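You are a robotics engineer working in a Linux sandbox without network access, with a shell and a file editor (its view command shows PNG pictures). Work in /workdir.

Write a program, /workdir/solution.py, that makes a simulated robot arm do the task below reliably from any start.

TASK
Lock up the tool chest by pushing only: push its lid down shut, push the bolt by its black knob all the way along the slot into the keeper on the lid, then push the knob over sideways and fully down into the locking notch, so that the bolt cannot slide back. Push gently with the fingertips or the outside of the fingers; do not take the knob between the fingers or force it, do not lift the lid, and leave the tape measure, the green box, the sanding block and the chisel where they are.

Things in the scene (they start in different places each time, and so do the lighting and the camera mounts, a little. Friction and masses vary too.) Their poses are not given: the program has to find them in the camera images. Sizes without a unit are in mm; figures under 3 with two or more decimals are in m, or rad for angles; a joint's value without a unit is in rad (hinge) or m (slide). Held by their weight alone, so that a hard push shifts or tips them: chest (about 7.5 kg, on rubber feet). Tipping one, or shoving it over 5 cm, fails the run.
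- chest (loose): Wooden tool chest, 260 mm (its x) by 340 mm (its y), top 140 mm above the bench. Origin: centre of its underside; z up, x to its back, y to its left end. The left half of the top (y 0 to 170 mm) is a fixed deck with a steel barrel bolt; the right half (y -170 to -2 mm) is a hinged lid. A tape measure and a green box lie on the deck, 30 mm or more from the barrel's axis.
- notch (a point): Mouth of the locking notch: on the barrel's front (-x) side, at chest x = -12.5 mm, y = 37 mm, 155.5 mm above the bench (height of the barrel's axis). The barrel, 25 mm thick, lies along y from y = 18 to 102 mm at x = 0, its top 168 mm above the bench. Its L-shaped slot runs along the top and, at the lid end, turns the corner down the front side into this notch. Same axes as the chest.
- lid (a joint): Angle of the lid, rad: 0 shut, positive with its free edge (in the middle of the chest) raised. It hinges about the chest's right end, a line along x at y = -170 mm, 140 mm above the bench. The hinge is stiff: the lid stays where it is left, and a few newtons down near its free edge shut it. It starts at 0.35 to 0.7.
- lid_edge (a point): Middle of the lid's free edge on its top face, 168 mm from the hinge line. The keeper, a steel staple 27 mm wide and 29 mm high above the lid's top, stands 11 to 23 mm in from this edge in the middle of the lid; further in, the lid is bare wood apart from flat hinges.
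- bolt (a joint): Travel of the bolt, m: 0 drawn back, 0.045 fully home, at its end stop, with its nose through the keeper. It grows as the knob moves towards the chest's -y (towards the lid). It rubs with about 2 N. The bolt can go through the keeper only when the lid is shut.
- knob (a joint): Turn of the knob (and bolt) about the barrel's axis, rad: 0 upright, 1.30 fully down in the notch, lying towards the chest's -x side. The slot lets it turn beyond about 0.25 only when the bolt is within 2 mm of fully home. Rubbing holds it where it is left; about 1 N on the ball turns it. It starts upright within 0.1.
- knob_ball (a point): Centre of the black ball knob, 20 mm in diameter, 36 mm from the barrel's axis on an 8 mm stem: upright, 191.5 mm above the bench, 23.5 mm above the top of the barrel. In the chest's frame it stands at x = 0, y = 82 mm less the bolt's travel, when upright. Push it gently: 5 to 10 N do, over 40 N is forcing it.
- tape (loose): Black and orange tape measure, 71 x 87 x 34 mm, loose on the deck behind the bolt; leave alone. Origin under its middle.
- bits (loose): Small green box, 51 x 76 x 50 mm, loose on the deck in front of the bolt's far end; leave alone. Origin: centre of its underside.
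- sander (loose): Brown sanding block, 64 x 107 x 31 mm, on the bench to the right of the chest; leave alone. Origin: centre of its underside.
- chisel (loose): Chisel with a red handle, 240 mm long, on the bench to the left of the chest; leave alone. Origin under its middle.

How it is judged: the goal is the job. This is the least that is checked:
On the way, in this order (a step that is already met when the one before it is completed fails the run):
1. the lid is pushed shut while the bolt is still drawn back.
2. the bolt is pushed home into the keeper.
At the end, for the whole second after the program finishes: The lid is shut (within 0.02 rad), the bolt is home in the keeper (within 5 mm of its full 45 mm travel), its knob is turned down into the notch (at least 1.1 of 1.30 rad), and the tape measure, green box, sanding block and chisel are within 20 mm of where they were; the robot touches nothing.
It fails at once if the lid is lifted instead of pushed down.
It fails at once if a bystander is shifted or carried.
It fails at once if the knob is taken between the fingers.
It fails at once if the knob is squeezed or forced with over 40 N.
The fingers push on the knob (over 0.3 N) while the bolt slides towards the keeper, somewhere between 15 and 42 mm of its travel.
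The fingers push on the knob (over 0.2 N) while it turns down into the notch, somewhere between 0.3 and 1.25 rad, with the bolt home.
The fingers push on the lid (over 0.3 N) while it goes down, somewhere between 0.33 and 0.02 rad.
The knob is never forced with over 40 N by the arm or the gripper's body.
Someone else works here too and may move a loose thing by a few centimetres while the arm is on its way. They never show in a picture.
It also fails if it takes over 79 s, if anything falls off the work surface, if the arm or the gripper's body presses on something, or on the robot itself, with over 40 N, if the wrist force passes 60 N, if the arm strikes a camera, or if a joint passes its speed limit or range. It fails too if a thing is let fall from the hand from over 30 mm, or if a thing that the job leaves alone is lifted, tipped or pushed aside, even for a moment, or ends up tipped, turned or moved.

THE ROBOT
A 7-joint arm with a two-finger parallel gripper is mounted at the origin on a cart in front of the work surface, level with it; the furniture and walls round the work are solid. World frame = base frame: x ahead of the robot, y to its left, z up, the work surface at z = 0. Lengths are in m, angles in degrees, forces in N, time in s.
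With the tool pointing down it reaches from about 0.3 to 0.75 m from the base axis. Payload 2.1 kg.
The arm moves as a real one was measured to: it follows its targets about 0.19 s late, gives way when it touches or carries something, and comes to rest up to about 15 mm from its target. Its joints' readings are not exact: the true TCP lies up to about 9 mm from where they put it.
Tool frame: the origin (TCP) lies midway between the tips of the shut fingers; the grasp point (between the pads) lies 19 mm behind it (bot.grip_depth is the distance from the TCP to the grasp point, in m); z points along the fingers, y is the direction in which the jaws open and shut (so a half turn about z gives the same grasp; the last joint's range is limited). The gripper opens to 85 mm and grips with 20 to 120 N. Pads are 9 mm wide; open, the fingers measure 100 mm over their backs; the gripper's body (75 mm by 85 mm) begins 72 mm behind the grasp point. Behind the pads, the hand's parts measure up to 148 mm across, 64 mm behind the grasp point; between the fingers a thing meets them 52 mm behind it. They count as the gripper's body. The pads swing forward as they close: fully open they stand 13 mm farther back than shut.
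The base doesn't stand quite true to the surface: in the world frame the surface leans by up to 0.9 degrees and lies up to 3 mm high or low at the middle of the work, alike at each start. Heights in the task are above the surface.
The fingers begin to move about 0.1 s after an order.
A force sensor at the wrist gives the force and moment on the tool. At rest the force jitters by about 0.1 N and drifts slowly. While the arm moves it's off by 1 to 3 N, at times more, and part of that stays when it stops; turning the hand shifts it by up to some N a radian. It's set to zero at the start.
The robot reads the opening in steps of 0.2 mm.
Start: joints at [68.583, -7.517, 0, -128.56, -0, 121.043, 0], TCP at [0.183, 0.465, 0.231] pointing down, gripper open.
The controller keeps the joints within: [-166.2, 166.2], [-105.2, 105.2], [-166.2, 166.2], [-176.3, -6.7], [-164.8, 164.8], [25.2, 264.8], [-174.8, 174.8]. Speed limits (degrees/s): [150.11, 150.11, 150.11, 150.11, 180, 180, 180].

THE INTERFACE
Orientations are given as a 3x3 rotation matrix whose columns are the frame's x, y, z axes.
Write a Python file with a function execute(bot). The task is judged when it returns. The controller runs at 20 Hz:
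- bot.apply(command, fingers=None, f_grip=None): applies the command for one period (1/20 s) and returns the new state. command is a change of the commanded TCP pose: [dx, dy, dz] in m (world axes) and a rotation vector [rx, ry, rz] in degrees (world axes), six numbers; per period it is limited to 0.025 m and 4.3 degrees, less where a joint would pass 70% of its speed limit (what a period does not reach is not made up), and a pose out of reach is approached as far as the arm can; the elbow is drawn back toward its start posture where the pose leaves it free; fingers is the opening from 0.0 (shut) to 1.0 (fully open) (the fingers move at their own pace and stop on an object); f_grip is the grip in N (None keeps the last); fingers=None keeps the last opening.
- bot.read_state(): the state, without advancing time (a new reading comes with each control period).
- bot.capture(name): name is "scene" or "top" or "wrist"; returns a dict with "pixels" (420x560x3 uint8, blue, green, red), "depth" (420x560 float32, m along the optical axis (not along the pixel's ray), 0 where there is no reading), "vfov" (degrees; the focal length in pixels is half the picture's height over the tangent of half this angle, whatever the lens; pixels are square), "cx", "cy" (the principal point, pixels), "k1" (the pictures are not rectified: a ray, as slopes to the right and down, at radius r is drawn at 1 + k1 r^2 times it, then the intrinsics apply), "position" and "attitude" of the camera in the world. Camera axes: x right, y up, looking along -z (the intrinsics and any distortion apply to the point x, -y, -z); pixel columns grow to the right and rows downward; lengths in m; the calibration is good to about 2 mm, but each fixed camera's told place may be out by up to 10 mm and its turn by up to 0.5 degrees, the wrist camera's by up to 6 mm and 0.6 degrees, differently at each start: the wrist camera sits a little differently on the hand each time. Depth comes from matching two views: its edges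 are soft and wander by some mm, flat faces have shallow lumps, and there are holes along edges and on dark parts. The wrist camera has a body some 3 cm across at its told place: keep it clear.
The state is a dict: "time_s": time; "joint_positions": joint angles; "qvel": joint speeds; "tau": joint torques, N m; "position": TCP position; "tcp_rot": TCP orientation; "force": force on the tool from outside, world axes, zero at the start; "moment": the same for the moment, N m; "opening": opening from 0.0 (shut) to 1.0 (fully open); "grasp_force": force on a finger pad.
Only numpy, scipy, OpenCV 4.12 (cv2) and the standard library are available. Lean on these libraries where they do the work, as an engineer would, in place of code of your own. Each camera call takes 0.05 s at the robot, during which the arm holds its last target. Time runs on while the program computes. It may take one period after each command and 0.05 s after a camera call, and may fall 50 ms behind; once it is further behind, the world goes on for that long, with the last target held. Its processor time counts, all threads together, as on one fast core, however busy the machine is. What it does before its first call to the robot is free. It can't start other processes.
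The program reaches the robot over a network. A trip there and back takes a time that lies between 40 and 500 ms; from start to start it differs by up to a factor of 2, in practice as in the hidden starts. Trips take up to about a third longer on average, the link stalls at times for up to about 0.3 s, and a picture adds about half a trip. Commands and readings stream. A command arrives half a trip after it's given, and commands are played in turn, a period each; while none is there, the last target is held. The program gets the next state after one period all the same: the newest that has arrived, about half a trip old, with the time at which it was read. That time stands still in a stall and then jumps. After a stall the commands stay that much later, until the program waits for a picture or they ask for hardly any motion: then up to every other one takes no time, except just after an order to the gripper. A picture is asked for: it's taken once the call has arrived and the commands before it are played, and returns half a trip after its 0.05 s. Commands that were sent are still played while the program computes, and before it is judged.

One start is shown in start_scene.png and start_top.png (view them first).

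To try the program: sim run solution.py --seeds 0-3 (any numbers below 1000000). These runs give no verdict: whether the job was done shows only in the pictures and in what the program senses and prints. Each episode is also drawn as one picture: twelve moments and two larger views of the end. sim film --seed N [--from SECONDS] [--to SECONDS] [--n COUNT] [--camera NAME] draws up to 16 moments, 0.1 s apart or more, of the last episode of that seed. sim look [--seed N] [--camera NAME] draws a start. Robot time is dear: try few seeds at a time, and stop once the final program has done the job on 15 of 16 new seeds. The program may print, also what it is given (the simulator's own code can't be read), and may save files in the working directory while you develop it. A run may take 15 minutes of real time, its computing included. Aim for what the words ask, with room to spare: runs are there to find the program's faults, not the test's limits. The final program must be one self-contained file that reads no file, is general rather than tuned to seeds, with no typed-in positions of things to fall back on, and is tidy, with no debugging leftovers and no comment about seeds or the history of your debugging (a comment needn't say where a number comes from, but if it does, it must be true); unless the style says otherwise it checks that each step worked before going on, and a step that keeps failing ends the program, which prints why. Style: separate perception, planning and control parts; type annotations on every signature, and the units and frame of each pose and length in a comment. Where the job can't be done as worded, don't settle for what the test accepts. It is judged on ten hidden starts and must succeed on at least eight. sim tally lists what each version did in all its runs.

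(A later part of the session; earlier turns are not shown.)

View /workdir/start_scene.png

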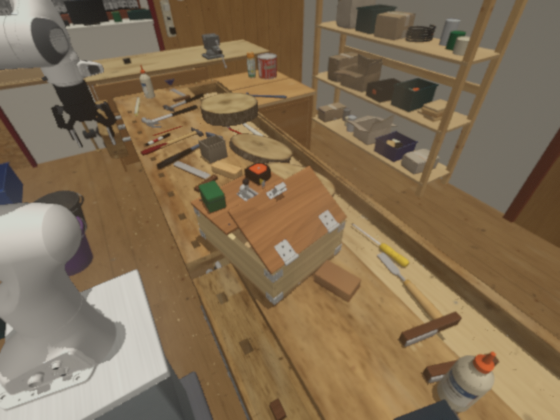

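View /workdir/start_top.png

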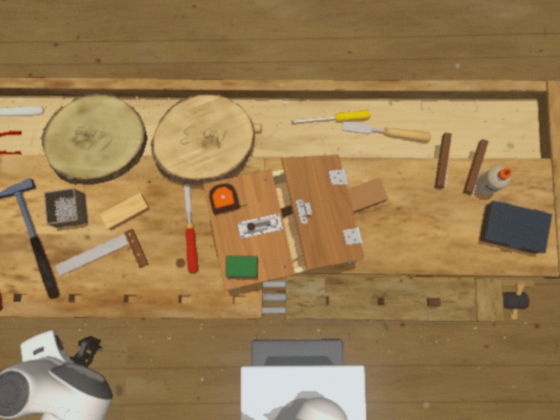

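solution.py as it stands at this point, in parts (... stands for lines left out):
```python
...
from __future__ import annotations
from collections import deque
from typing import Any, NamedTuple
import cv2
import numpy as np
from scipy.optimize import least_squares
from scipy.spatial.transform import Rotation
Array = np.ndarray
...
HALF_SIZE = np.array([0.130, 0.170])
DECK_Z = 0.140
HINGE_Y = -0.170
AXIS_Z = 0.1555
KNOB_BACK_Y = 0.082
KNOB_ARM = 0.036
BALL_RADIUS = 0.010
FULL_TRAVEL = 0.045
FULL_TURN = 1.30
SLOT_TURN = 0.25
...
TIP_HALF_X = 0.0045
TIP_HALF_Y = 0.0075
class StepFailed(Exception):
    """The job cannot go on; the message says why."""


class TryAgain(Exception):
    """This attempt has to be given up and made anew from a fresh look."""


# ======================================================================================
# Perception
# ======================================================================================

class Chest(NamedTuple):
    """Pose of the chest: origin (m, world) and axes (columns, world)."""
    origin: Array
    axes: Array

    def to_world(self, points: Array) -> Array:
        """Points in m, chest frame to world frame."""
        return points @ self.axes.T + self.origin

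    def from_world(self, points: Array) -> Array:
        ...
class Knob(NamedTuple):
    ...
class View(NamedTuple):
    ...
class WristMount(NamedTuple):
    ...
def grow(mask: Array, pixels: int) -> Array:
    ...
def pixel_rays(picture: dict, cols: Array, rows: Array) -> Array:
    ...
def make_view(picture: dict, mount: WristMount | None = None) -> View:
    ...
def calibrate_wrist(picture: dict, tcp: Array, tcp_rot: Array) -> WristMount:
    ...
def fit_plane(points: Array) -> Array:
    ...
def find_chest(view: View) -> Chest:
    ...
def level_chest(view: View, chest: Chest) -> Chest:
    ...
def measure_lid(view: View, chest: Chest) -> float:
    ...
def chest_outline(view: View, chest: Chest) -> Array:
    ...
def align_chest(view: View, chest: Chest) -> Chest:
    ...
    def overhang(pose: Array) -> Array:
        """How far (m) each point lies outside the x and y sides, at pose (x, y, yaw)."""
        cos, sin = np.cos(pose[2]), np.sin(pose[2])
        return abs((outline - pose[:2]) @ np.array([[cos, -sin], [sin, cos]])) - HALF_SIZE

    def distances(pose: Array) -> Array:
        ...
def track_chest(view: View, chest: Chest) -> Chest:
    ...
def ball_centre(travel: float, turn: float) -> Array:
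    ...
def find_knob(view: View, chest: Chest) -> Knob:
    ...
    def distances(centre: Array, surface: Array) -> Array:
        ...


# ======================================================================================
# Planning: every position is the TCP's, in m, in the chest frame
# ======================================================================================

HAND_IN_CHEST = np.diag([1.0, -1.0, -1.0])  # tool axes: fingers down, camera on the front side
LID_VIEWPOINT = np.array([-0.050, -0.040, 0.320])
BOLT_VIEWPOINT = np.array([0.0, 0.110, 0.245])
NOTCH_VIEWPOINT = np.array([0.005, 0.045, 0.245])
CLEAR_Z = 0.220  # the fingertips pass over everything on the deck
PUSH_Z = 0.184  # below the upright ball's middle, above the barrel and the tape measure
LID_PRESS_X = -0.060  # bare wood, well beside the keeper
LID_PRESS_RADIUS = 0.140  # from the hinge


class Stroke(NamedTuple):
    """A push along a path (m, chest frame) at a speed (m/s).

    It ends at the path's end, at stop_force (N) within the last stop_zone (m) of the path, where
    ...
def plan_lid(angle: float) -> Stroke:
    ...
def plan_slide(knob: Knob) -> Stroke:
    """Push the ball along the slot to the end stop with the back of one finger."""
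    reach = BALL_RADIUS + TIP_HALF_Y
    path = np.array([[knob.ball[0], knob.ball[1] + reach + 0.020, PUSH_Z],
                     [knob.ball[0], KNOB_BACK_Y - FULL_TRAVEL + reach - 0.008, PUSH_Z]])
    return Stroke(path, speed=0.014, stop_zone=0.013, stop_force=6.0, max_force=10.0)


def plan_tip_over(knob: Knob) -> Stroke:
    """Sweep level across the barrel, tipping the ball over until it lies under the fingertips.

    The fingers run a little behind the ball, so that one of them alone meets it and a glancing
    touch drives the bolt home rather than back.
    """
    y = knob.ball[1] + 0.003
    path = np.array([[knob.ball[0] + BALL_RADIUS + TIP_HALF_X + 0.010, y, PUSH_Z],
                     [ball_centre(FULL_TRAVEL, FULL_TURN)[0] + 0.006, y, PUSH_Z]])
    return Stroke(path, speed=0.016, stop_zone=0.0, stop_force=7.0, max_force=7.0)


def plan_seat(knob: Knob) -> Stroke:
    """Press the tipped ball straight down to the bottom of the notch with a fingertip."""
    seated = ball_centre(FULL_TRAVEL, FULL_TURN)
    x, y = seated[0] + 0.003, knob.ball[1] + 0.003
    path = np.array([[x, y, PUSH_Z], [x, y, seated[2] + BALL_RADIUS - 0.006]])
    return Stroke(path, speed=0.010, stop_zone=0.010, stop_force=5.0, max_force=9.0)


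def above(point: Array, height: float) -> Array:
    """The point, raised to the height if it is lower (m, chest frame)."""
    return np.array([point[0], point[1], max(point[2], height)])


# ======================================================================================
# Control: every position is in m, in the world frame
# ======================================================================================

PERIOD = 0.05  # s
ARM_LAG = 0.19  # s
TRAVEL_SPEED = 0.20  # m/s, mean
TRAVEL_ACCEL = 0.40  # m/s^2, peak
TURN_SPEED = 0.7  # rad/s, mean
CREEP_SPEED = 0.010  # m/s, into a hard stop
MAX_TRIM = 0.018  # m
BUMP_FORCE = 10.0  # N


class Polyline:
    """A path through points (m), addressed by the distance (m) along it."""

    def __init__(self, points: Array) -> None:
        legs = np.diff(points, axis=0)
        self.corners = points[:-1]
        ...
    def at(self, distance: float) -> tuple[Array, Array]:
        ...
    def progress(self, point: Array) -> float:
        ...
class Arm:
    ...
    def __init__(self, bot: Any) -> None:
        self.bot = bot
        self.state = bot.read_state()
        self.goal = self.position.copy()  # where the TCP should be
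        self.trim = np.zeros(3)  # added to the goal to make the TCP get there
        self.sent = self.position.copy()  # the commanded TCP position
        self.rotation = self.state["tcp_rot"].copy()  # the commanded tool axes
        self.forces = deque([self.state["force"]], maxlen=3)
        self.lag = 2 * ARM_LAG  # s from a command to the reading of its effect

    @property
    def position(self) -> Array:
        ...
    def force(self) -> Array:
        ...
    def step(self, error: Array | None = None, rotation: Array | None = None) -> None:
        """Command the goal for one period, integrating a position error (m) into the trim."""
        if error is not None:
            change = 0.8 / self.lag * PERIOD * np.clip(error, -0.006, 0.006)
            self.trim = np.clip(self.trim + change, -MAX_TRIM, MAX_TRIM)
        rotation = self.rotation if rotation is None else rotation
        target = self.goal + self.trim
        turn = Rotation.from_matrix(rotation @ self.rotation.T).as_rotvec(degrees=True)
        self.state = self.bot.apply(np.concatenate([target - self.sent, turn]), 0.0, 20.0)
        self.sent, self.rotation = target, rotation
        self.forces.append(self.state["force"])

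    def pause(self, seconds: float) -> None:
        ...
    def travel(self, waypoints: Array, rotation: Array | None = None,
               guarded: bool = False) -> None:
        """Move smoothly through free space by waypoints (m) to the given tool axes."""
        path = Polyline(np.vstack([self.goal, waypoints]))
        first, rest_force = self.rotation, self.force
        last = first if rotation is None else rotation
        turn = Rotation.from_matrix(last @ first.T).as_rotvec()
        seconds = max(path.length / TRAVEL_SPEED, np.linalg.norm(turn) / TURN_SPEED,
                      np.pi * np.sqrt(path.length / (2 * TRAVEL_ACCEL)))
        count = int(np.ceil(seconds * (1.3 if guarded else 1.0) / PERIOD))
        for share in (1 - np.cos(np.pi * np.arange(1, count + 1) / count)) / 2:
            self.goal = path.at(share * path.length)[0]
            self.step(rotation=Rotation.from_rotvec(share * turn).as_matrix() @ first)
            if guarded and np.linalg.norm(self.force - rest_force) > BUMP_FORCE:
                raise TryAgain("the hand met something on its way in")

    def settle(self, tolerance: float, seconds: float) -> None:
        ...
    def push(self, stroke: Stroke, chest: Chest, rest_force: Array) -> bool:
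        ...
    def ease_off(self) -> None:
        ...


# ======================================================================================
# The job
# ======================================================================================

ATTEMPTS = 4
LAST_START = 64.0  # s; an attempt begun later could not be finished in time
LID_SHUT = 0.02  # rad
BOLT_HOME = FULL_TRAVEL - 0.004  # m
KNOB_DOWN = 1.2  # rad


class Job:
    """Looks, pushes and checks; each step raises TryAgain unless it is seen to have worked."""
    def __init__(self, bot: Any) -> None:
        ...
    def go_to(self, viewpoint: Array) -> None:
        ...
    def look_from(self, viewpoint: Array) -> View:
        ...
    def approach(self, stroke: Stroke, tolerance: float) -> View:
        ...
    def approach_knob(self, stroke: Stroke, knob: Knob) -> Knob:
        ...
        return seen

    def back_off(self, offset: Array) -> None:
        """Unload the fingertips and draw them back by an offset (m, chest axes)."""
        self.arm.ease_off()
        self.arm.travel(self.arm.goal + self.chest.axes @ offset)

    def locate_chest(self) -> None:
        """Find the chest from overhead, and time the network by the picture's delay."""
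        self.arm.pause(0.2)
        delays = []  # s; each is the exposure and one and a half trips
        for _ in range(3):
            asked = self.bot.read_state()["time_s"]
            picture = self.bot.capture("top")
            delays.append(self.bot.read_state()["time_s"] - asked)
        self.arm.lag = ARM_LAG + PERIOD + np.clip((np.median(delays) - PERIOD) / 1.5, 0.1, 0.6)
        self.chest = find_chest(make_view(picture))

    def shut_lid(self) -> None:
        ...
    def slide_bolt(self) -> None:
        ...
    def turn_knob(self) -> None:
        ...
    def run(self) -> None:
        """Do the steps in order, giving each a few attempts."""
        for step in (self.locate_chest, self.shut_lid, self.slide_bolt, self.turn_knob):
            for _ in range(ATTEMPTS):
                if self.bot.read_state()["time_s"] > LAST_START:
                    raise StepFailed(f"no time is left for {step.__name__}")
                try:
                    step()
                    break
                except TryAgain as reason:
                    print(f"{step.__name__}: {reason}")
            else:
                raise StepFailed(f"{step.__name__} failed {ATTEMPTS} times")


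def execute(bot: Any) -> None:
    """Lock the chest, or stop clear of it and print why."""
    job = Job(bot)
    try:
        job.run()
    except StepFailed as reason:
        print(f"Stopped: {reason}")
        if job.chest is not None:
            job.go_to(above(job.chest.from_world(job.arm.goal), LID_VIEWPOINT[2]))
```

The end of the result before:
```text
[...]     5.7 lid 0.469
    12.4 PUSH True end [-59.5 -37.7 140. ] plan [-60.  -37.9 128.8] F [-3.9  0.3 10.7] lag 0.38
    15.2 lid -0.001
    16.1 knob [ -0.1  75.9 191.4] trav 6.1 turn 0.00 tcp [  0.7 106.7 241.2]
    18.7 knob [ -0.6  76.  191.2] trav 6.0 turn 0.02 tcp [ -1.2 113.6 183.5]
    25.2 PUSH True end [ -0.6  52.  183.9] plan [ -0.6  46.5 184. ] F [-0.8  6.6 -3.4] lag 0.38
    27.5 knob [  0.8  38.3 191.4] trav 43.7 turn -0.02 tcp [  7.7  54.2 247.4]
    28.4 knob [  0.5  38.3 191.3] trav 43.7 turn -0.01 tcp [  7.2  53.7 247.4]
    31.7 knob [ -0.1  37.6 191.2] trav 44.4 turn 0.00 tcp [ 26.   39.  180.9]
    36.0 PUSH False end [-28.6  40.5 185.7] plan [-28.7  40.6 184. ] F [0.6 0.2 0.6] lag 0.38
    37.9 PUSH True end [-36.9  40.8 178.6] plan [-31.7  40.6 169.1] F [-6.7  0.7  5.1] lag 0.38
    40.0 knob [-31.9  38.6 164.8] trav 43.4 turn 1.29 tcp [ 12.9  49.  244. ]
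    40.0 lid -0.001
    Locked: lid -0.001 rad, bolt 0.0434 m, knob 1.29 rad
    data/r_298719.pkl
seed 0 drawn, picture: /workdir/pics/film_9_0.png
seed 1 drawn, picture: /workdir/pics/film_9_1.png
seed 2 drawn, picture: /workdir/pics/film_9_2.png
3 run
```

```bash
cd /workdir; cat > an.py <<'E'
import pickle,sys,numpy as np,cv2
np.set_printoptions(precision=1,suppress=True,linewidth=230)
rows=[]
for n in sys.argv[1:]:
    D=pickle.load(open('data/r_%s.pkl'%n,'rb')); print('=====',n)
    for path,X,F in D['pushes']:
        i=np.linspace(0,len(X)-1,20).astype(int); print(np.hstack([X,F])[i].T)
    ims=[cv2.resize(c['pixels'][110:300,190:380],None,fx=2,fy=2) for k,c,s in D['pics'] if k=='wrist']; rows.append(np.hstack(ims[-5:]))
cv2.imwrite('v.png',np.vstack(rows))
E
python3 an.py 314112 308941 298719
```

View /workdir/v.png

View /workdir/pics/film_9_0.png

```text
===== 314112
[[-61.3 -60.9 -61.  -60.4 -60.1 -60.  -60.  -60.  -60.  -60.  -60.  -60.  -60.2 -60.4 -60.5 -60.5 -60.5 -60.5 -60.5 -60.5]
 [-66.2 -66.1 -62.8 -57.7 -53.3 -51.  -48.8 -46.  -43.6 -41.4 -39.3 -37.7 -37.1 -37.2 -37.7 -38.5 -38.6 -38.6 -38.6 -38.6]
 [219.3 219.7 216.7 211.4 206.5 202.4 198.1 192.2 186.  179.1 171.5 164.  156.6 150.2 143.7 140.8 140.2 140.2 140.1 140. ]
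 [ -0.1  -0.1   0.   -0.8  -0.1  -0.4  -0.3   0.   -0.1   0.3  -0.7   0.4  -0.3  -0.3   0.1  -0.3  -1.4  -1.7  -2.3  -3.4]
 [  0.2   0.1  -0.1  -0.3  -0.   -0.3  -0.4  -0.1  -0.6   0.1   0.4   1.    1.1   1.3   1.    1.6   2.1   2.2   2.6   2.8]
 [  0.1   0.1  -0.2   0.1   0.1   1.6   1.6   1.2   1.7   1.9   1.8   1.7   1.8   1.1   1.5   1.2   5.1   6.    7.9  10.5]]
[[  5.1   5.4   4.9   3.8   2.9   2.2   1.7   1.5   1.8   3.2   4.    4.4   4.4   4.3   4.2   4.    4.4   4.6   4.5   4.4]
 [108.6 108.8 106.7 102.8  98.7  94.9  91.8  89.9  87.1  83.4  81.2  76.7  72.9  68.2  64.2  58.8  55.1  53.1  52.9  52.6]
 [183.9 184.  184.  184.  184.1 184.2 183.8 183.3 183.3 183.2 183.  182.8 182.8 182.8 182.8 182.7 182.9 182.9 183.  183. ]
 [  0.    0.1   0.3  -0.2   0.3   0.2  -0.3   0.   -0.5  -0.3  -1.7  -1.8  -2.2  -1.8  -1.5  -1.8  -1.8  -1.8  -1.7  -1.3]
 [  0.   -0.1   0.4  -0.4   0.2  -0.4  -0.5   2.    2.4   2.1   2.1   2.    2.5   2.1   1.9   1.8   1.7   3.5   4.9   6.3]
 [  0.1   0.    0.    0.2  -0.2  -0.4  -0.1   1.    0.8   0.7   0.8   0.7   0.1   0.2  -0.2  -0.7  -1.1  -0.7  -1.   -1.2]]
[[ 31.9  31.   30.5  28.1  25.4  22.4  19.5  16.7  12.3   8.5   4.5   1.9  -1.7  -4.5  -8.4 -11.7 -15.7 -20.1 -24.2 -28.8]
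 [ 43.9  43.5  43.4  42.2  41.2  40.9  41.   41.2  41.5  41.7  41.8  41.9  42.2  42.3  42.6  43.1  43.3  42.9  42.3  41.9]
 [183.5 181.9 181.4 179.6 179.7 181.7 183.6 184.6 185.5 185.7 185.5 185.2 184.5 183.6 182.4 182.  183.1 184.6 185.3 185.4]
 [  0.1   0.1   0.1   0.1   0.7   0.8   1.1   1.1   0.5   0.5   1.1   1.    1.1   1.3   1.4   1.4   0.9   0.4   0.7  -0. ]
 [ -0.3  -0.1  -0.2  -0.1  -0.1  -0.2  -0.3  -0.9  -0.9  -0.9  -0.8  -0.5  -1.2  -1.   -0.6  -0.1  -0.1  -0.3   0.1  -0.3]
 [  0.1   0.1   0.3   0.    0.1  -0.2  -0.7  -0.3  -0.8  -0.4   0.2  -0.1  -0.3  -0.   -0.9  -0.8   0.1   0.1   0.1   0.5]]
[[-28.8 -30.3 -31.8 -33.8 -34.9 -34.8 -34.8 -34.7 -34.7 -34.7 -34.8 -35.1 -35.5 -36.1 -36.7 -37.5 -38.1 -38.9 -39.5 -40.3]
 [ 41.9  41.8  41.8  41.8  41.9  41.9  41.9  41.8  41.8  41.8  41.9  41.9  41.9  42.   42.   42.1  42.1  42.2  42.2  42.2]
 [185.4 185.4 185.4 185.2 185.1 185.1 185.1 185.1 184.9 184.7 184.4 183.9 183.3 182.3 181.5 180.1 179.  177.1 175.7 173.6]
 [ -0.    1.    0.5   0.5  -0.3   0.1   0.1  -0.2  -0.6  -1.   -2.   -3.2  -3.3  -4.6  -4.9  -5.6  -6.3  -6.7  -7.3  -8.3]
 [ -0.3   0.   -0.6  -0.7  -0.6  -0.   -0.1  -0.4  -0.   -0.1   0.1  -0.4  -0.2  -0.4  -0.1  -0.4  -0.4  -0.3  -0.3  -0. ]
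 [  0.5   0.6   0.4   0.4   0.    0.2   0.3   0.3   1.1   2.2   2.6   3.7   4.1   4.5   4.8   4.6   4.7   4.7   4.8   6.5]]
===== 308941
[[-60.1 -59.7 -61.1 -61.3 -61.1 -61.  -60.9 -60.8 -60.8 -60.6 -60.4 -59.8 -59.5 -59.3 -59.3 -59.4 -59.4 -59.3 -59.3 -59.3]
 [-76.3 -75.8 -73.2 -66.7 -62.1 -58.9 -55.2 -51.2 -47.6 -44.4 -42.1 -40.6 -39.5 -38.8 -38.1 -37.9 -38.  -38.  -38.  -38. ]
 [234.1 234.6 230.4 224.3 220.3 215.9 210.3 203.1 195.6 187.4 179.8 171.4 162.6 156.6 147.1 141.5 139.4 138.7 138.6 138.5]
 [  0.1   0.1   0.    0.1   0.6  -0.4  -0.4  -0.5  -0.6  -0.4  -0.3  -0.6  -0.6  -0.   -0.6  -0.   -0.1  -1.1  -2.   -2.9]
 [ -0.1   0.2   0.2   0.2  -0.1  -0.7  -0.9  -0.1  -0.1   0.4   0.6   1.2   1.2   1.4   1.6   1.6   1.5   1.8   2.    2.6]
 [  0.1   0.5   0.4   0.3   0.6   2.1   1.9   2.4   2.1   2.9   2.2   2.    2.7   2.2   1.8   2.    2.    5.4   7.8  11. ]]
[[  1.9   1.9   1.9   1.9   1.9   1.9   1.8   1.7   1.6   1.5   1.3   1.2   1.1   1.    1.    1.1   1.9   2.6   3.    3. ]
 [114.6 116.  112.6 108.7 104.5 100.4  96.   94.7  91.2  87.3  82.9  78.5  73.3  68.6  63.8  59.1  55.6  52.3  52.   51.7]
 [183.6 183.6 183.7 183.7 183.7 183.7 183.7 183.7 183.7 183.8 183.8 183.8 183.7 183.7 183.6 183.6 183.6 183.5 183.5 183.5]
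 [ -0.1   0.2   0.1   0.1  -0.3  -0.1  -0.3  -0.2   0.5   0.6   0.6   0.6   0.4   0.6  -0.4  -0.6  -0.5  -1.2  -1.   -0.7]
 [ -0.   -0.    0.5   0.3  -0.2   0.2   0.    2.2   2.2   2.4   2.2   2.5   2.6   2.5   2.2   2.4   2.3   3.7   4.8   6.7]
 [  0.1   0.1   0.4   0.1   0.   -0.    0.1   0.   -0.1  -0.   -0.5  -0.8  -0.9  -0.9  -0.4  -0.3  -0.2  -0.4  -0.4  -0.6]]
[[ 30.3  29.8  29.2  25.7  22.8  19.7  16.5  14.   11.2   7.4   4.   -0.1  -3.7  -7.3 -11.  -13.3 -16.2 -20.1 -23.4 -28.7]
 [ 40.1  39.5  39.5  39.7  40.2  40.6  40.7  40.8  40.9  41.   41.1  41.2  41.2  41.3  41.4  41.4  41.   40.3  40.1  40.3]
 [180.3 180.2 180.2 181.6 183.3 184.6 185.4 185.9 186.3 186.5 186.4 185.6 184.1 182.8 181.1 180.1 180.9 183.4 184.4 184.6]
 [  0.4   0.3  -0.1  -0.1   0.    1.3   0.9   0.7   1.3   0.9   1.    1.2   1.1   1.2   1.6   2.    1.1   0.7   0.1  -0.2]
 [  0.1  -0.1   0.2  -0.    0.4  -0.3  -0.7  -0.2  -0.4  -0.3  -0.6  -0.2  -0.2  -0.4   0.3   0.4   0.3  -0.5   0.   -0. ]
 [ -0.2   0.4   0.1  -0.2   0.2  -0.5  -0.4   0.2   0.1   1.3   1.2   1.4   1.1   0.6  -0.5  -0.8   0.2   0.2   0.1   0. ]]
[[-28.7 -30.2 -31.4 -32.8 -32.8 -32.9 -32.9 -33.1 -33.3 -34.  -34.5 -35.1 -35.5 -36.2 -36.6 -37.2 -37.8 -38.6 -39.1 -39.8]
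 [ 40.3  40.4  40.6  40.8  40.8  40.8  40.8  40.8  40.9  40.9  40.9  41.   41.   41.   41.   41.   41.   41.1  41.1  41.1]
 [184.6 184.7 184.7 184.7 184.7 184.6 184.6 184.4 184.1 183.2 182.6 181.7 181.2 180.2 179.6 178.4 177.5 175.9 174.8 173. ]
 [ -0.2   0.1   0.1  -0.1   0.3   0.5   0.7   1.    0.6  -0.1  -0.6  -0.4  -1.3  -1.4  -2.   -2.9  -3.6  -5.   -5.6  -6.7]
 [ -0.   -0.   -0.1   0.1   0.1  -0.1  -0.1   0.   -0.2  -0.1  -0.2  -0.4  -0.3  -0.5  -0.3  -0.3  -0.4  -0.3   0.2   0.1]
 [  0.    0.2   0.2   0.3   0.1   0.4   0.6   0.4   1.    1.3   1.3   1.6   2.    2.3   2.2   3.4   3.6   4.1   4.4   7.3]]
===== 298719
[[-60.  -59.8 -60.8 -62.  -61.6 -61.2 -61.1 -60.9 -60.1 -59.5 -59.3 -59.3 -59.4 -59.4 -59.5 -59.5 -59.5 -59.5 -59.5 -59.5]
 [-64.7 -64.5 -61.7 -56.2 -52.3 -50.3 -47.8 -45.3 -43.4 -42.2 -41.2 -39.9 -38.8 -38.1 -37.8 -37.8 -37.7 -37.7 -37.7 -37.7]
 [217.2 217.7 216.4 212.  206.3 201.8 196.4 189.4 182.1 176.1 170.9 164.1 156.8 150.  143.7 141.4 140.1 140.1 140.  140. ]
 [  0.1  -0.   -0.2   0.3   0.1  -1.4  -1.   -1.   -1.2  -1.4  -1.3  -0.9  -0.7  -0.8  -0.6  -0.6  -2.   -2.3  -3.2  -3.9]
 [  0.   -0.1  -0.4   0.3  -0.1  -0.2   0.4   0.    0.1   0.7   0.1   0.7   1.7   0.7   1.4   1.1   0.8   0.9   0.5   0.3]
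 [  0.2   0.1   0.    0.3   0.6   1.9   1.7   1.4   1.6   2.2   1.9   1.7   1.5   1.7   1.8   1.8   4.9   5.8   8.2  10.7]]
[[ -0.6  -1.3  -0.2   1.3   2.5   2.1   0.2  -1.3  -1.3  -1.3  -1.4  -1.4  -1.5  -1.5  -1.1  -0.7  -0.6  -0.5  -0.6  -0.6]
 [112.1 113.7 111.4 108.  104.4 100.7  96.5  92.9  91.9  87.6  83.4  78.8  73.8  69.6  64.6  59.6  55.   52.4  52.2  52. ]
 [183.5 183.5 183.5 183.5 183.2 181.7 182.  183.5 183.5 183.5 183.5 183.5 183.6 183.6 183.7 183.7 183.7 183.9 183.9 183.9]
 [  0.2  -0.1  -0.2  -0.1  -0.    0.   -0.2   0.5   0.6   0.5   0.5  -0.2  -0.3  -0.9  -0.9  -0.8  -0.7  -0.8  -0.7  -0.8]
 [ -0.2   0.3   0.2  -0.4  -0.1   0.1   0.3   2.1   2.5   2.1   2.2   2.1   2.4   2.1   2.3   2.1   2.3   3.9   4.9   6.6]
 [  0.   -0.1  -0.4   0.1  -0.   -0.3   0.   -2.   -1.7  -1.7  -1.8  -1.8  -1.6  -2.   -1.8  -1.5  -2.1  -2.7  -3.   -3.4]]
[[ 25.2  26.1  25.2  24.2  22.6  20.7  17.5  14.3  11.4   7.1   3.7  -0.2  -3.1  -7.4 -10.  -12.3 -15.9 -19.5 -24.  -28.6]
 [ 40.7  39.   38.7  38.4  38.6  39.5  40.6  40.8  40.8  40.8  40.8  40.9  40.8  40.3  39.9  39.5  38.9  39.   39.7  40.5]
 [185.6 180.6 179.6 178.6 178.8 180.8 183.9 185.5 185.8 186.  185.8 185.1 184.4 183.1 182.3 181.9 183.  184.6 185.7 185.7]
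 [ -0.2  -0.    0.2  -0.    0.1   0.1   0.3   1.    1.2   0.8   0.7   0.9   0.9   1.1   1.7   1.5   1.    0.4   0.6   0.6]
 [ -0.    0.2  -0.2   0.5   0.1  -0.1  -0.2   0.1   0.5   0.3   0.4   1.3   1.1   1.1   0.8   0.4   0.    0.    0.1   0.2]
 [  0.1   0.   -0.3  -0.1  -0.3   0.   -0.3  -0.6  -0.1  -0.   -0.1   0.1   0.3  -0.7  -0.9  -1.1  -0.1   0.   -0.1   0.6]]
[[-28.6 -30.1 -31.6 -33.  -33.1 -33.1 -33.1 -33.  -33.  -33.  -33.1 -33.2 -33.2 -33.3 -33.5 -34.  -34.4 -34.4 -36.1 -36.9]
 [ 40.5  40.7  40.8  40.9  40.9  40.9  40.9  40.9  40.9  40.9  40.9  40.9  40.9  40.8  40.8  40.8  40.8  40.8  40.8  40.8]
 [185.7 185.5 185.4 185.1 185.1 185.1 185.1 185.  184.9 184.8 184.5 184.3 184.1 183.9 183.6 183.  182.4 182.4 179.9 178.6]
 [  0.6  -0.1   0.6   0.3  -0.   -0.2  -0.3  -0.6  -0.8  -1.1  -2.   -2.8  -3.5  -4.2  -5.   -5.   -5.2  -5.2  -5.9  -6.7]
 [  0.2   0.6   0.4   0.3   0.   -0.2  -0.   -0.   -0.2  -0.4   0.1   0.3   0.3   0.4   0.6   0.7   0.5   0.5   1.    0.7]
 [  0.6   0.1   0.3   0.3   0.1  -0.    0.2   0.9   1.5   1.8   2.6   3.4   3.8   4.6   5.2   5.    5.4   5.4   5.1   5.1]]
```

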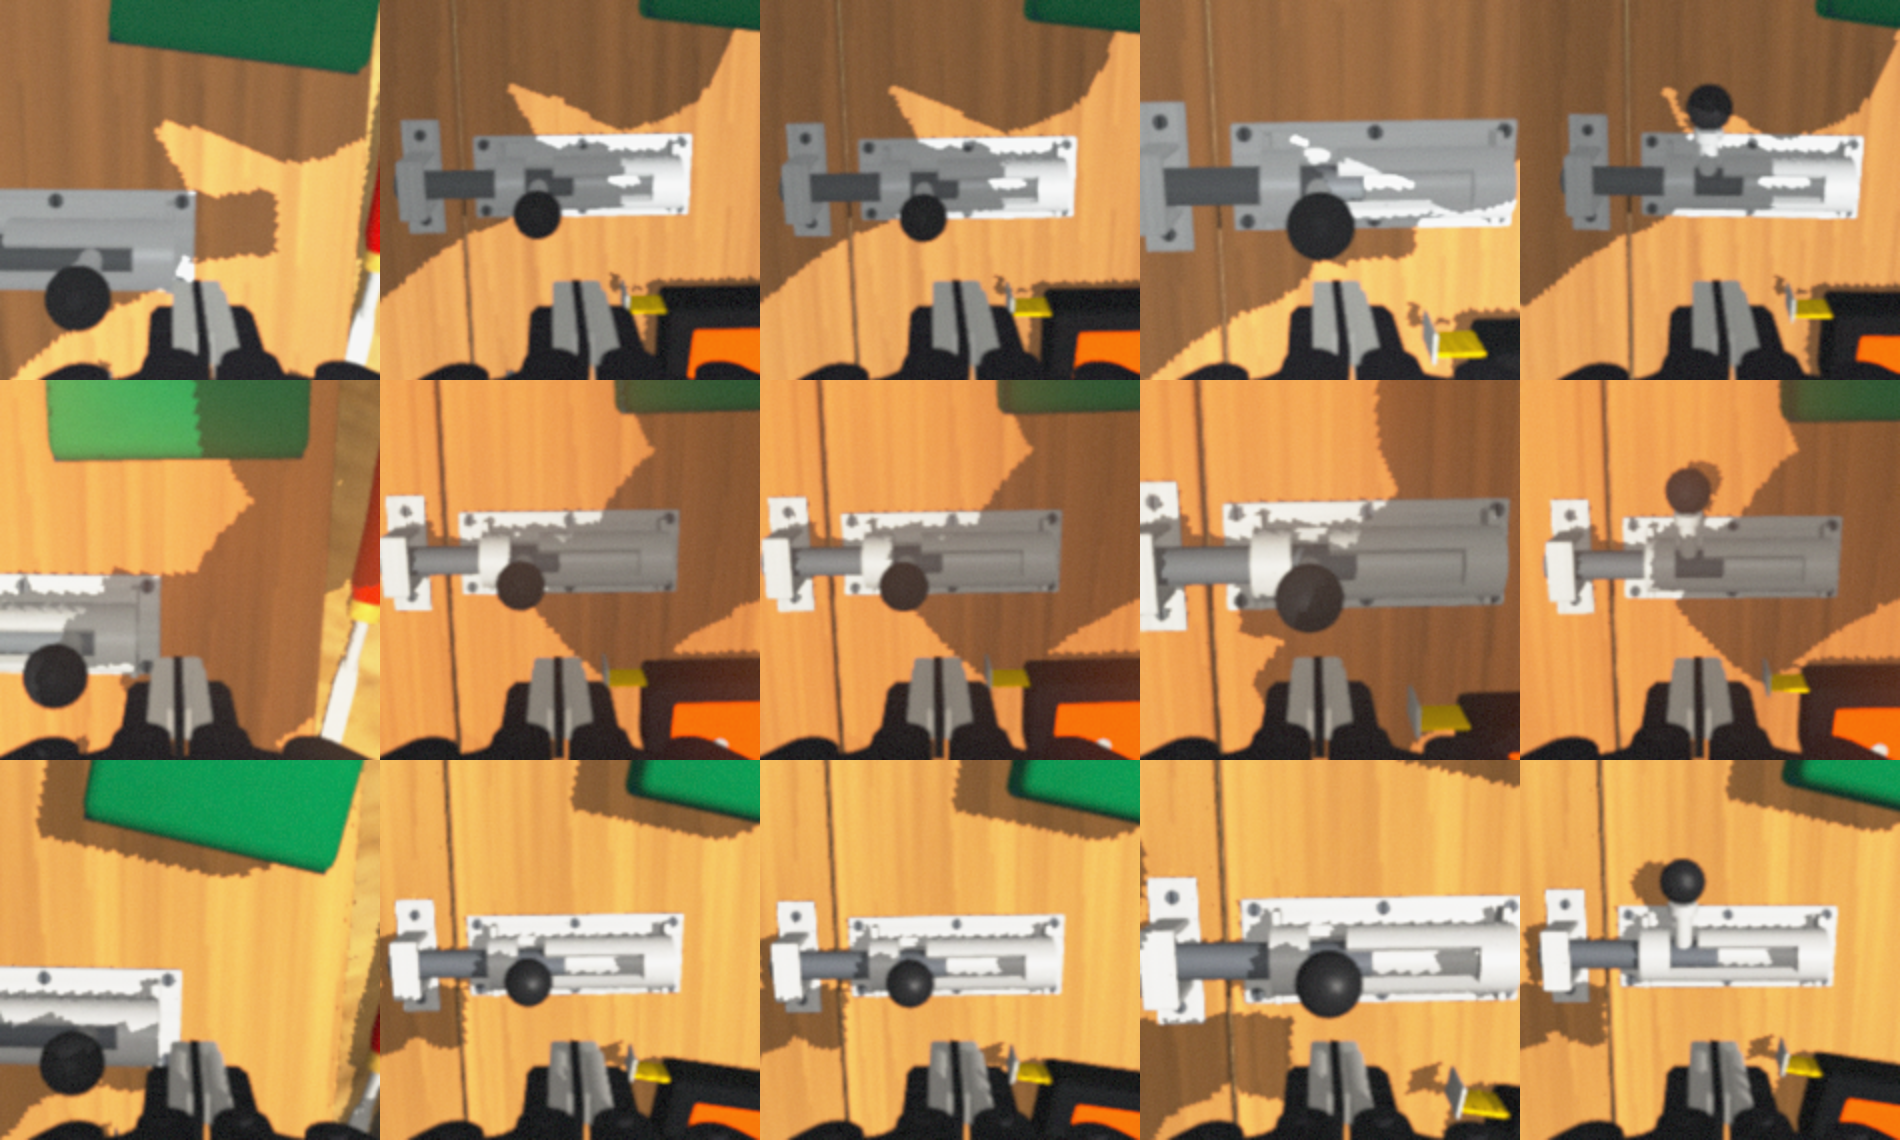

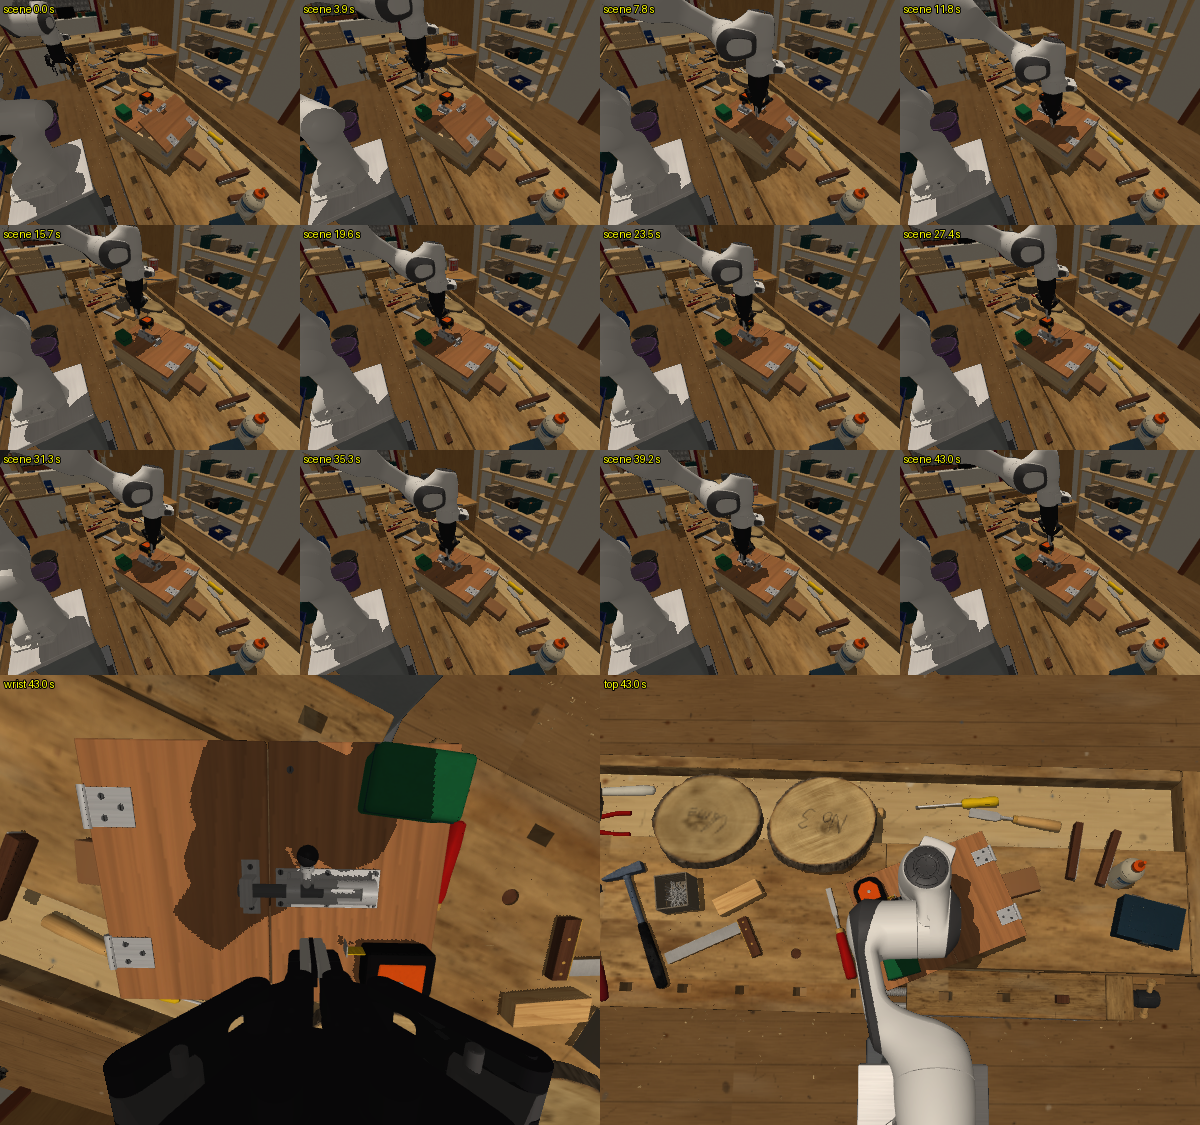

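```bash
cd /workdir; cat > t3.py <<'E'
import solution as S, numpy as np, pickle, glob
np.set_printoptions(precision=1,suppress=True,linewidth=200)
def rep(v,c):
    o=S.chest_outline(v,c)*1000; r=[]
    for ax,h in((0,-130),(0,130),(1,-170),(1,170)):
        k=abs(o[:,ax]-h)<12; r.append('%6.1f(%3d)'%(np.median(o[k,ax]) if k.any() else 0,k.sum()))
    p=c.from_world(v.points[v.valid])*1000
    b=p[(abs(p[:,0])<20)&(p[:,1]>88)&(p[:,1]<99)&(p[:,2]>163)&(p[:,2]<172)]
    e=p[(abs(p[:,0])<100)&(p[:,1]>-12)&(p[:,1]<20)&(abs(p[:,2]-140)<3)]
    print(*r,'barrel x %.1f'%np.mean(np.percentile(b[:,0],[3,97])),'deck edge %.1f'%np.percentile(e[:,1],2))
for f in sorted(glob.glob('data/e_*')):
    D=pickle.load(open(f,'rb')); P=D['pics']; p=P[0];m=S.calibrate_wrist(p['wrist'],p['state']['position'],p['state']['tcp_rot']); print(f)
    for p in P[:3]:
        v=S.make_view(p['wrist'],m); rep(v,S.track_chest(v,S.Chest(D['o'],D['C'])))
for f in sorted(glob.glob('data/r_*')):
    D=pickle.load(open(f,'rb')); P=[p for p in D['pics'] if p[0]=='wrist']; m=S.calibrate_wrist(P[0][1],P[0][2]['position'],P[0][2]['tcp_rot']); print(f)
    for p in P:
        v=S.make_view(p[1],m)
        try: rep(v,S.track_chest(v,S.Chest(*D['chests'][0])))
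        except Exception as e: print(e)
E
python3 t3.py
```

```text
data/e_49377.pkl
-130.6(370)  132.3(189) -170.6(275)  170.7(185) barrel x 0.3 deck edge 2.5
-130.1(428)  133.1( 88) -171.5(324)  170.5(257) barrel x 1.6 deck edge 0.5
-130.1(448)  133.6( 79) -171.6(150)  170.2(255) barrel x 1.9 deck edge 0.3
data/e_51714.pkl
-131.0(362)  132.8(202) -171.1(267)  170.7(175) barrel x 0.0 deck edge 1.7
-130.2(383)  133.7( 97) -171.8(310)  170.2(268) barrel x 1.1 deck edge 0.4
-130.3(367)  132.3(104) -172.2(127)  170.1(302) barrel x 1.9 deck edge -0.2
data/r_298719.pkl
-129.9(366)    0.0(  0) -170.7(237)  170.7(156) barrel x -1.3 deck edge 1.8
-130.0(509)  133.6(  3) -171.1(216)  171.5(206) barrel x -2.1 deck edge 2.4
-130.3(439)  133.0(126) -172.6(243)  171.1(254) barrel x 1.4 deck edge -11.4
-130.4(403)  132.9(123) -173.1(236)  171.2(239) barrel x 1.7 deck edge -11.5
-130.3(413)  132.8( 93) -164.2(  7)  169.9(240) barrel x 2.1 deck edge -11.4
-130.2(449)  131.8( 88) -171.6(359)  172.8(214) barrel x 2.1 deck edge -11.5
-130.1(465)  132.8( 79) -171.1(370)  172.9(188) barrel x 1.9 deck edge -11.4
-130.0(479)  133.3( 58) -172.3(317)  172.7(227) barrel x 2.1 deck edge -11.4
-130.2(444)  132.2( 88) -171.3(370)  172.9(193) barrel x 2.0 deck edge -11.4
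data/r_308941.pkl
-129.9(363)    0.0(  0) -170.9(224)  170.5(155) barrel x -0.5 deck edge 1.4
-130.1(459)  126.5(  4) -170.9(189)  171.0(173) barrel x -2.3 deck edge -0.5
-130.2(444)  132.9(101) -172.4(237)  170.8(260) barrel x 1.8 deck edge -11.5
-130.3(430)  132.7(114) -172.9(227)  170.9(265) barrel x 1.0 deck edge -11.5
-130.1(452)  132.9( 78)    0.0(  0)  169.9(291) barrel x 1.6 deck edge -11.5
-130.2(464)  132.6( 92) -171.7(369)  172.1(230) barrel x 1.4 deck edge -11.4
-130.1(457)  133.0( 80) -171.3(375)  172.0(206) barrel x 1.4 deck edge -11.5
-130.1(270)  134.3( 54) -172.4(276)  171.5(236) barrel x -0.2 deck edge -11.5
-130.1(458)  132.7( 74) -171.3(378)  172.4(208) barrel x 1.9 deck edge -11.5
data/r_314112.pkl
-129.9(403)    0.0(  0) -171.0(257)  171.9(161) barrel x 1.2 deck edge 1.9
-130.0(517)    0.0(  0) -171.5(233)  171.8(188) barrel x 0.9 deck edge 4.2
-130.2(436)  133.4(126) -173.9(243)  171.1(256) barrel x 1.8 deck edge -11.5
-130.3(468)  133.9(141) -173.3(235)  171.2(257) barrel x 1.2 deck edge -11.5
-130.2(384)  133.0( 94) -160.2(  7)  169.9(206) barrel x 2.1 deck edge -11.5
-130.2(444)  133.7(106) -171.5(378)  173.2(212) barrel x 2.3 deck edge -11.4
-130.2(459)  133.5( 96) -171.4(373)  173.5(197) barrel x 2.8 deck edge -11.3
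-130.4(274)  134.6( 87) -173.1(269)  171.8(232) barrel x -1.7 deck edge -11.5
-130.2(434)  133.4(112) -171.4(372)  173.6(206) barrel x 2.5 deck edge -11.4
```

```bash
cd /workdir; cat > ed.py <<'E'
s=open('solution.py').read()
def r(a,b):
    global s
    assert s.count(a)==1,a
    s=s.replace(a,b)
r('''# ======================================================================================

class Chest(''','''# ======================================================================================

EDGE_SPREAD = 0.0015  # m by which the chest's outline in a depth picture exceeds each side


class Chest(''')
r('''        return abs((outline - pose[:2]) @ np.array([[cos, -sin], [sin, cos]])) - HALF_SIZE
''','''        aligned = (outline - pose[:2]) @ np.array([[cos, -sin], [sin, cos]])
        return abs(aligned) - HALF_SIZE - EDGE_SPREAD
''')
r("[-0.050, -0.040, 0.320]","[-0.060, -0.075, 0.320]")
r("LID_PRESS_RADIUS = 0.140","LID_PRESS_RADIUS = 0.135")
r('''[knob.ball[0], KNOB_BACK_Y - FULL_TRAVEL + reach - 0.008, PUSH_Z]])
    return Stroke(path, speed=0.014, stop_zone=0.013, stop_force=6.0''','''[knob.ball[0] / 2, KNOB_BACK_Y - FULL_TRAVEL + reach - 0.012, PUSH_Z]])
    return Stroke(path, speed=0.014, stop_zone=0.015, stop_force=5.5''')
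a=s.index("def plan_tip_over"); b=s.index("def above")
s=s[:a]+'''def plan_seat(knob: Knob) -> Stroke:
    """Press the tipped ball down to the bottom of the notch.

    The fingertip's leading edge turns with the ball about the barrel's axis and ends on top of
    it. The hand runs a little to the ball's left, so that one finger alone meets it and a
    glancing touch drives the bolt home rather than back.
    """
    top_x, _, top_z = ball_centre(FULL_TRAVEL, FULL_TURN) + [0.0, 0.0, BALL_RADIUS]
    radius = np.hypot(top_x, top_z - AXIS_Z)
    z = np.linspace(PUSH_Z, top_z - 0.008, 6)
    x = TIP_HALF_X - np.sqrt(radius ** 2 - (z - AXIS_Z) ** 2)
    path = np.column_stack([x, np.full_like(z, knob.ball[1] + 0.003), z])
    return Stroke(path, speed=0.010, stop_zone=0.013, stop_force=4.5, max_force=8.0)


def plan_tip_over(knob: Knob) -> Stroke:
    """Sweep level across the barrel, tipping the ball over until it lies under the fingertips."""
    end = plan_seat(knob).path[0]
    start = np.array([knob.ball[0] + BALL_RADIUS + TIP_HALF_X + 0.010, end[1], PUSH_Z + 0.002])
    return Stroke(np.array([start, end]), speed=0.013, stop_zone=0.0, stop_force=7.0, max_force=7.0)


'''+s[b:]
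r("BUMP_FORCE = 10.0  # N\n","BUMP_FORCE = 10.0  # N\nDEADLINE = 75.0  # s; leaves time to lift the hand clear\n")
r('''reading of its effect
''','''reading of its effect
        self.deadline = DEADLINE  # s
''')
r('''        if error is not None:
            change''','''        if self.state["time_s"] > self.deadline:
            raise StepFailed("the time is up")
        if error is not None:
            change''')
r('''to the given tool axes."""''','''to the tool axes, fading the trim."""''')
r("first, rest_force = self.rotation, self.force","first, trim, rest_force = self.rotation, self.trim, self.force")
r('''            self.goal = path.at(share * path.length)[0]
''','''            self.goal, self.trim = path.at(share * path.length)[0], (1 - share) * trim
''')
r("LAST_START = 64.0  # s; an attempt begun later could not be finished in time\nLID_SHUT = 0.02","LID_SHUT = 0.015")
r('''                if self.bot.read_state()["time_s"] > LAST_START:
                    raise StepFailed(f"no time is left for {step.__name__}")
''','')
r('''    def locate_chest(''','''    def withdraw(self) -> None:
        """Lift the hand straight up, clear of the chest, whatever the time."""
        self.arm.deadline = np.inf
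        if self.chest is not None:
            self.go_to(above(self.chest.from_world(self.arm.position), LID_VIEWPOINT[2]))

    def locate_chest(''')
r('''        if job.chest is not None:
            job.go_to(above(job.chest.from_world(job.arm.goal), LID_VIEWPOINT[2]))
''','''        job.withdraw()
''')
open('solution.py','w').write(s)
E
python3 ed.py && cat solution.py tail.py > dbg.py && sim run dbg.py --seeds 3-6
```

```text
seed 3: ran (42.34 s, 0.07 s of it while the program computed)
  peaks (forces smoothed over 0.04 s; joint_speed as a share of its limit): {'wrist_N': 14.61, 'joint_speed': 0.21}
  printed:
    mount [0.8 0.5 2.7]
    6.0 chest [493.4 -60.4   1. ] [-0.1 -0.8  4.3] moved [-1.6  3.2  1. ]
    6.0 lid 0.349
    12.2 PUSH True end [-59.2 -43.2 140.6] plan [-60.  -42.9 129.2] F [-3.3  2.2 10.8] lag 0.41
    15.2 chest [497.8 -58.3   2.5] [ 0.  -0.8  4.5] moved [5.5 0.8 0.9]
    15.2 lid -0.001
    16.2 knob [  2.4  72.5 191.3] trav 9.5 turn -0.07 tcp [ -1.2 107.4 241.1]
    19.1 knob [  1.8  72.5 191.2] trav 9.5 turn -0.05 tcp [  1.1 110.2 184. ]
    24.9 PUSH True end [  0.7  53.3 183.6] plan [  0.9  42.5 184. ] F [-1.   5.8  0.3] lag 0.41
    27.3 knob [  2.5  37.4 191.3] trav 44.6 turn -0.07 tcp [  8.8  50.7 240. ]
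    28.3 knob [  2.2  37.6 191.4] trav 44.4 turn -0.06 tcp [  8.4  50.4 240. ]
    31.2 knob [  1.5  37.4 190.8] trav 44.6 turn -0.04 tcp [ 25.3  39.5 185.7]
    36.1 PUSH False end [-23.9  39.6 185.7] plan [-23.4  40.4 184. ] F [0.7 0.  0.5] lag 0.41
    38.7 PUSH True end [-22.8  39.7 170.8] plan [-33.6  40.4 167.1] F [ 1.2 -0.2  4.8] lag 0.41
    40.9 knob [-33.6  37.6 164.9] trav 44.4 turn 1.30 tcp [  4.3  44.7 240.7]
    40.9 lid -0.001
    Locked: lid -0.001 rad, bolt 0.0444 m, knob 1.30 rad
    data/r_313504.pkl
seed 4: ran (44.65 s, 0.12 s of it while the program computed)
  peaks (forces smoothed over 0.04 s; joint_speed as a share of its limit): {'wrist_N': 14.11, 'joint_speed': 0.18}
  printed:
    mount [ 1.1  0.4 -7.5]
    6.3 chest [514.6  -8.2   3.5] [-0.2 -1.  21.9] moved [  2.4 -12.4   3.5]
    6.3 lid 0.475
    13.3 PUSH True end [-59.5 -43.4 138.6] plan [-60.  -42.9 129.2] F [-3.1  2.9 10.9] lag 0.47
    16.2 chest [518.7  -5.2   4.7] [ 0.  -0.9 22.2] moved [6.8 0.2 0.7]
    16.2 lid -0.001
    17.3 knob [  3.3  80.1 191.3] trav 1.9 turn -0.09 tcp [ -1.7 107.1 241.2]
    20.3 knob [  3.1  80.4 191.6] trav 1.6 turn -0.08 tcp [  2.2 118.4 184.1]
    26.9 PUSH True end [  2.   53.  183.6] plan [  1.5  42.5 184. ] F [-0.2  6.3 -0.2] lag 0.47
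    29.4 knob [  3.6  37.9 191.5] trav 44.1 turn -0.10 tcp [  9.5  50.8 240.7]
    30.3 knob [  3.5  37.9 191.3] trav 44.1 turn -0.10 tcp [  8.8  49.6 240.6]
    33.6 knob [  2.8  37.6 191.3] trav 44.4 turn -0.08 tcp [ 27.   42.1 185.7]
    38.7 PUSH False end [-23.4  40.3 184.6] plan [-23.4  40.6 184. ] F [ 0.5 -0.1  0. ] lag 0.47
    41.0 PUSH True end [-31.4  39.8 173.6] plan [-33.6  40.6 167.1] F [-5.2  0.3  7.8] lag 0.47
    43.2 knob [-33.5  38.  164.8] trav 44.0 turn 1.30 tcp [  3.3  43.1 241.2]
    43.2 lid -0.001
    Locked: lid -0.001 rad, bolt 0.0440 m, knob 1.30 rad
    data/r_311952.pkl
seed 5: ran (42.15 s, 0.12 s of it while the program computed)
  peaks (forces smoothed over 0.04 s; joint_speed as a share of its limit): {'wrist_N': 14.19, 'joint_speed': 0.17}
  printed:
    mount [ 4.7  2.  -2.8]
    5.7 chest [524.1  67.7   3.5] [ 0.1 -0.6 18.3] moved [-5.4 -7.4  3.5]
    5.7 lid 0.628
    12.9 PUSH True end [-59.5 -42.7 139.8] plan [-60.  -42.9 129.2] F [-2.7  2.8 10.8] lag 0.38
    15.8 chest [527.2  70.6   4. ] [ 0.3 -0.7 18.6] moved [5.  1.4 0.5]
    15.8 lid -0.002
    16.7 knob [  0.6  77.1 191.2] trav 4.9 turn -0.02 tcp [ -1.1 106.4 241.3]
    19.7 knob [  0.4  77.1 191. ] trav 4.9 turn -0.01 tcp [ -0.6 114.9 183.9]
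    25.9 PUSH True end [  0.3  53.  183.6] plan [  0.2  42.5 184. ] F [-0.9  6.1 -0.9] lag 0.38
    28.2 knob [  1.9  37.5 191.2] trav 44.5 turn -0.05 tcp [  7.6  47.9 240. ]
    29.1 knob [  1.8  37.5 191.2] trav 44.5 turn -0.05 tcp [  7.4  48.1 239.9]
    32.2 knob [  1.2  37.1 190.7] trav 44.9 turn -0.04 tcp [ 24.9  39.8 185.8]
    37.4 PUSH False end [-26.5  39.5 185.9] plan [-23.4  40.1 184. ] F [ 0.3 -0.1  0.5] lag 0.38
    38.7 PUSH True end [-27.7  40.5 184. ] plan [-33.6  40.1 167.1] F [-6.1 -0.2  6.3] lag 0.38
    40.7 knob [-33.   37.5 166.2] trav 44.5 turn 1.26 tcp [  3.8  43.8 241.5]
    40.7 lid -0.002
    Locked: lid -0.002 rad, bolt 0.0445 m, knob 1.26 rad
    data/r_287627.pkl
seed 6: ran (44.52 s, 0.06 s of it while the program computed)
  peaks (forces smoothed over 0.04 s; joint_speed as a share of its limit): {'wrist_N': 13.48, 'joint_speed': 0.2}
  printed:
    mount [-0.   2.2  4.2]
    5.8 chest [515.9 -37.5   1.8] [ 0.1 -0.7 -5.1] moved [0.3 0.4 1.8]
    5.8 lid 0.571
    12.7 PUSH True end [-59.5 -42.7 140.3] plan [-60.  -42.9 129.2] F [-3.   1.6 10.8] lag 0.37
    15.6 chest [520.6 -37.6   2.6] [ 0.2 -0.7 -4.8] moved [ 5.4 -0.   0.2]
    15.6 lid -0.000
    16.6 knob [  3.   80.5 191.4] trav 1.5 turn -0.08 tcp [ -1.  107.3 241.3]
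    19.6 knob [  2.7  81.  191.2] trav 1.0 turn -0.08 tcp [  1.6 117.9 183.5]
    26.1 PUSH True end [  2.2  52.9 183.7] plan [  1.4  42.5 184. ] F [ 0.   5.9 -1.6] lag 0.37
    28.5 knob [  0.5  37.6 191.3] trav 44.4 turn -0.01 tcp [  8.9  49.1 239.3]
    29.3 knob [  0.6  37.5 191.3] trav 44.5 turn -0.02 tcp [  8.9  49.  239.2]
    32.3 knob [ -0.2  37.2 190.9] trav 44.8 turn 0.00 tcp [ 23.9  39.4 185.6]
    37.3 PUSH False end [-23.6  39.6 185.9] plan [-23.4  40.2 184. ] F [ 0.5 -0.2  0.2] lag 0.37
    41.0 PUSH True end [-22.2  40.9 169. ] plan [-33.6  40.2 167.1] F [ 8.4  0.5 -0.1] lag 0.37
    43.1 knob [-33.7  37.7 165. ] trav 44.3 turn 1.30 tcp [  3.8  43.9 240.7]
    43.1 lid 0.000
    Locked: lid 0.000 rad, bolt 0.0443 m, knob 1.30 rad
    data/r_293638.pkl
seed 3 drawn, picture: /workdir/pics/film_13_3.png
seed 4 drawn, picture: /workdir/pics/film_13_4.png
seed 5 drawn, picture: /workdir/pics/film_13_5.png
seed 6 drawn, picture: /workdir/pics/film_13_6.png
4 run
```

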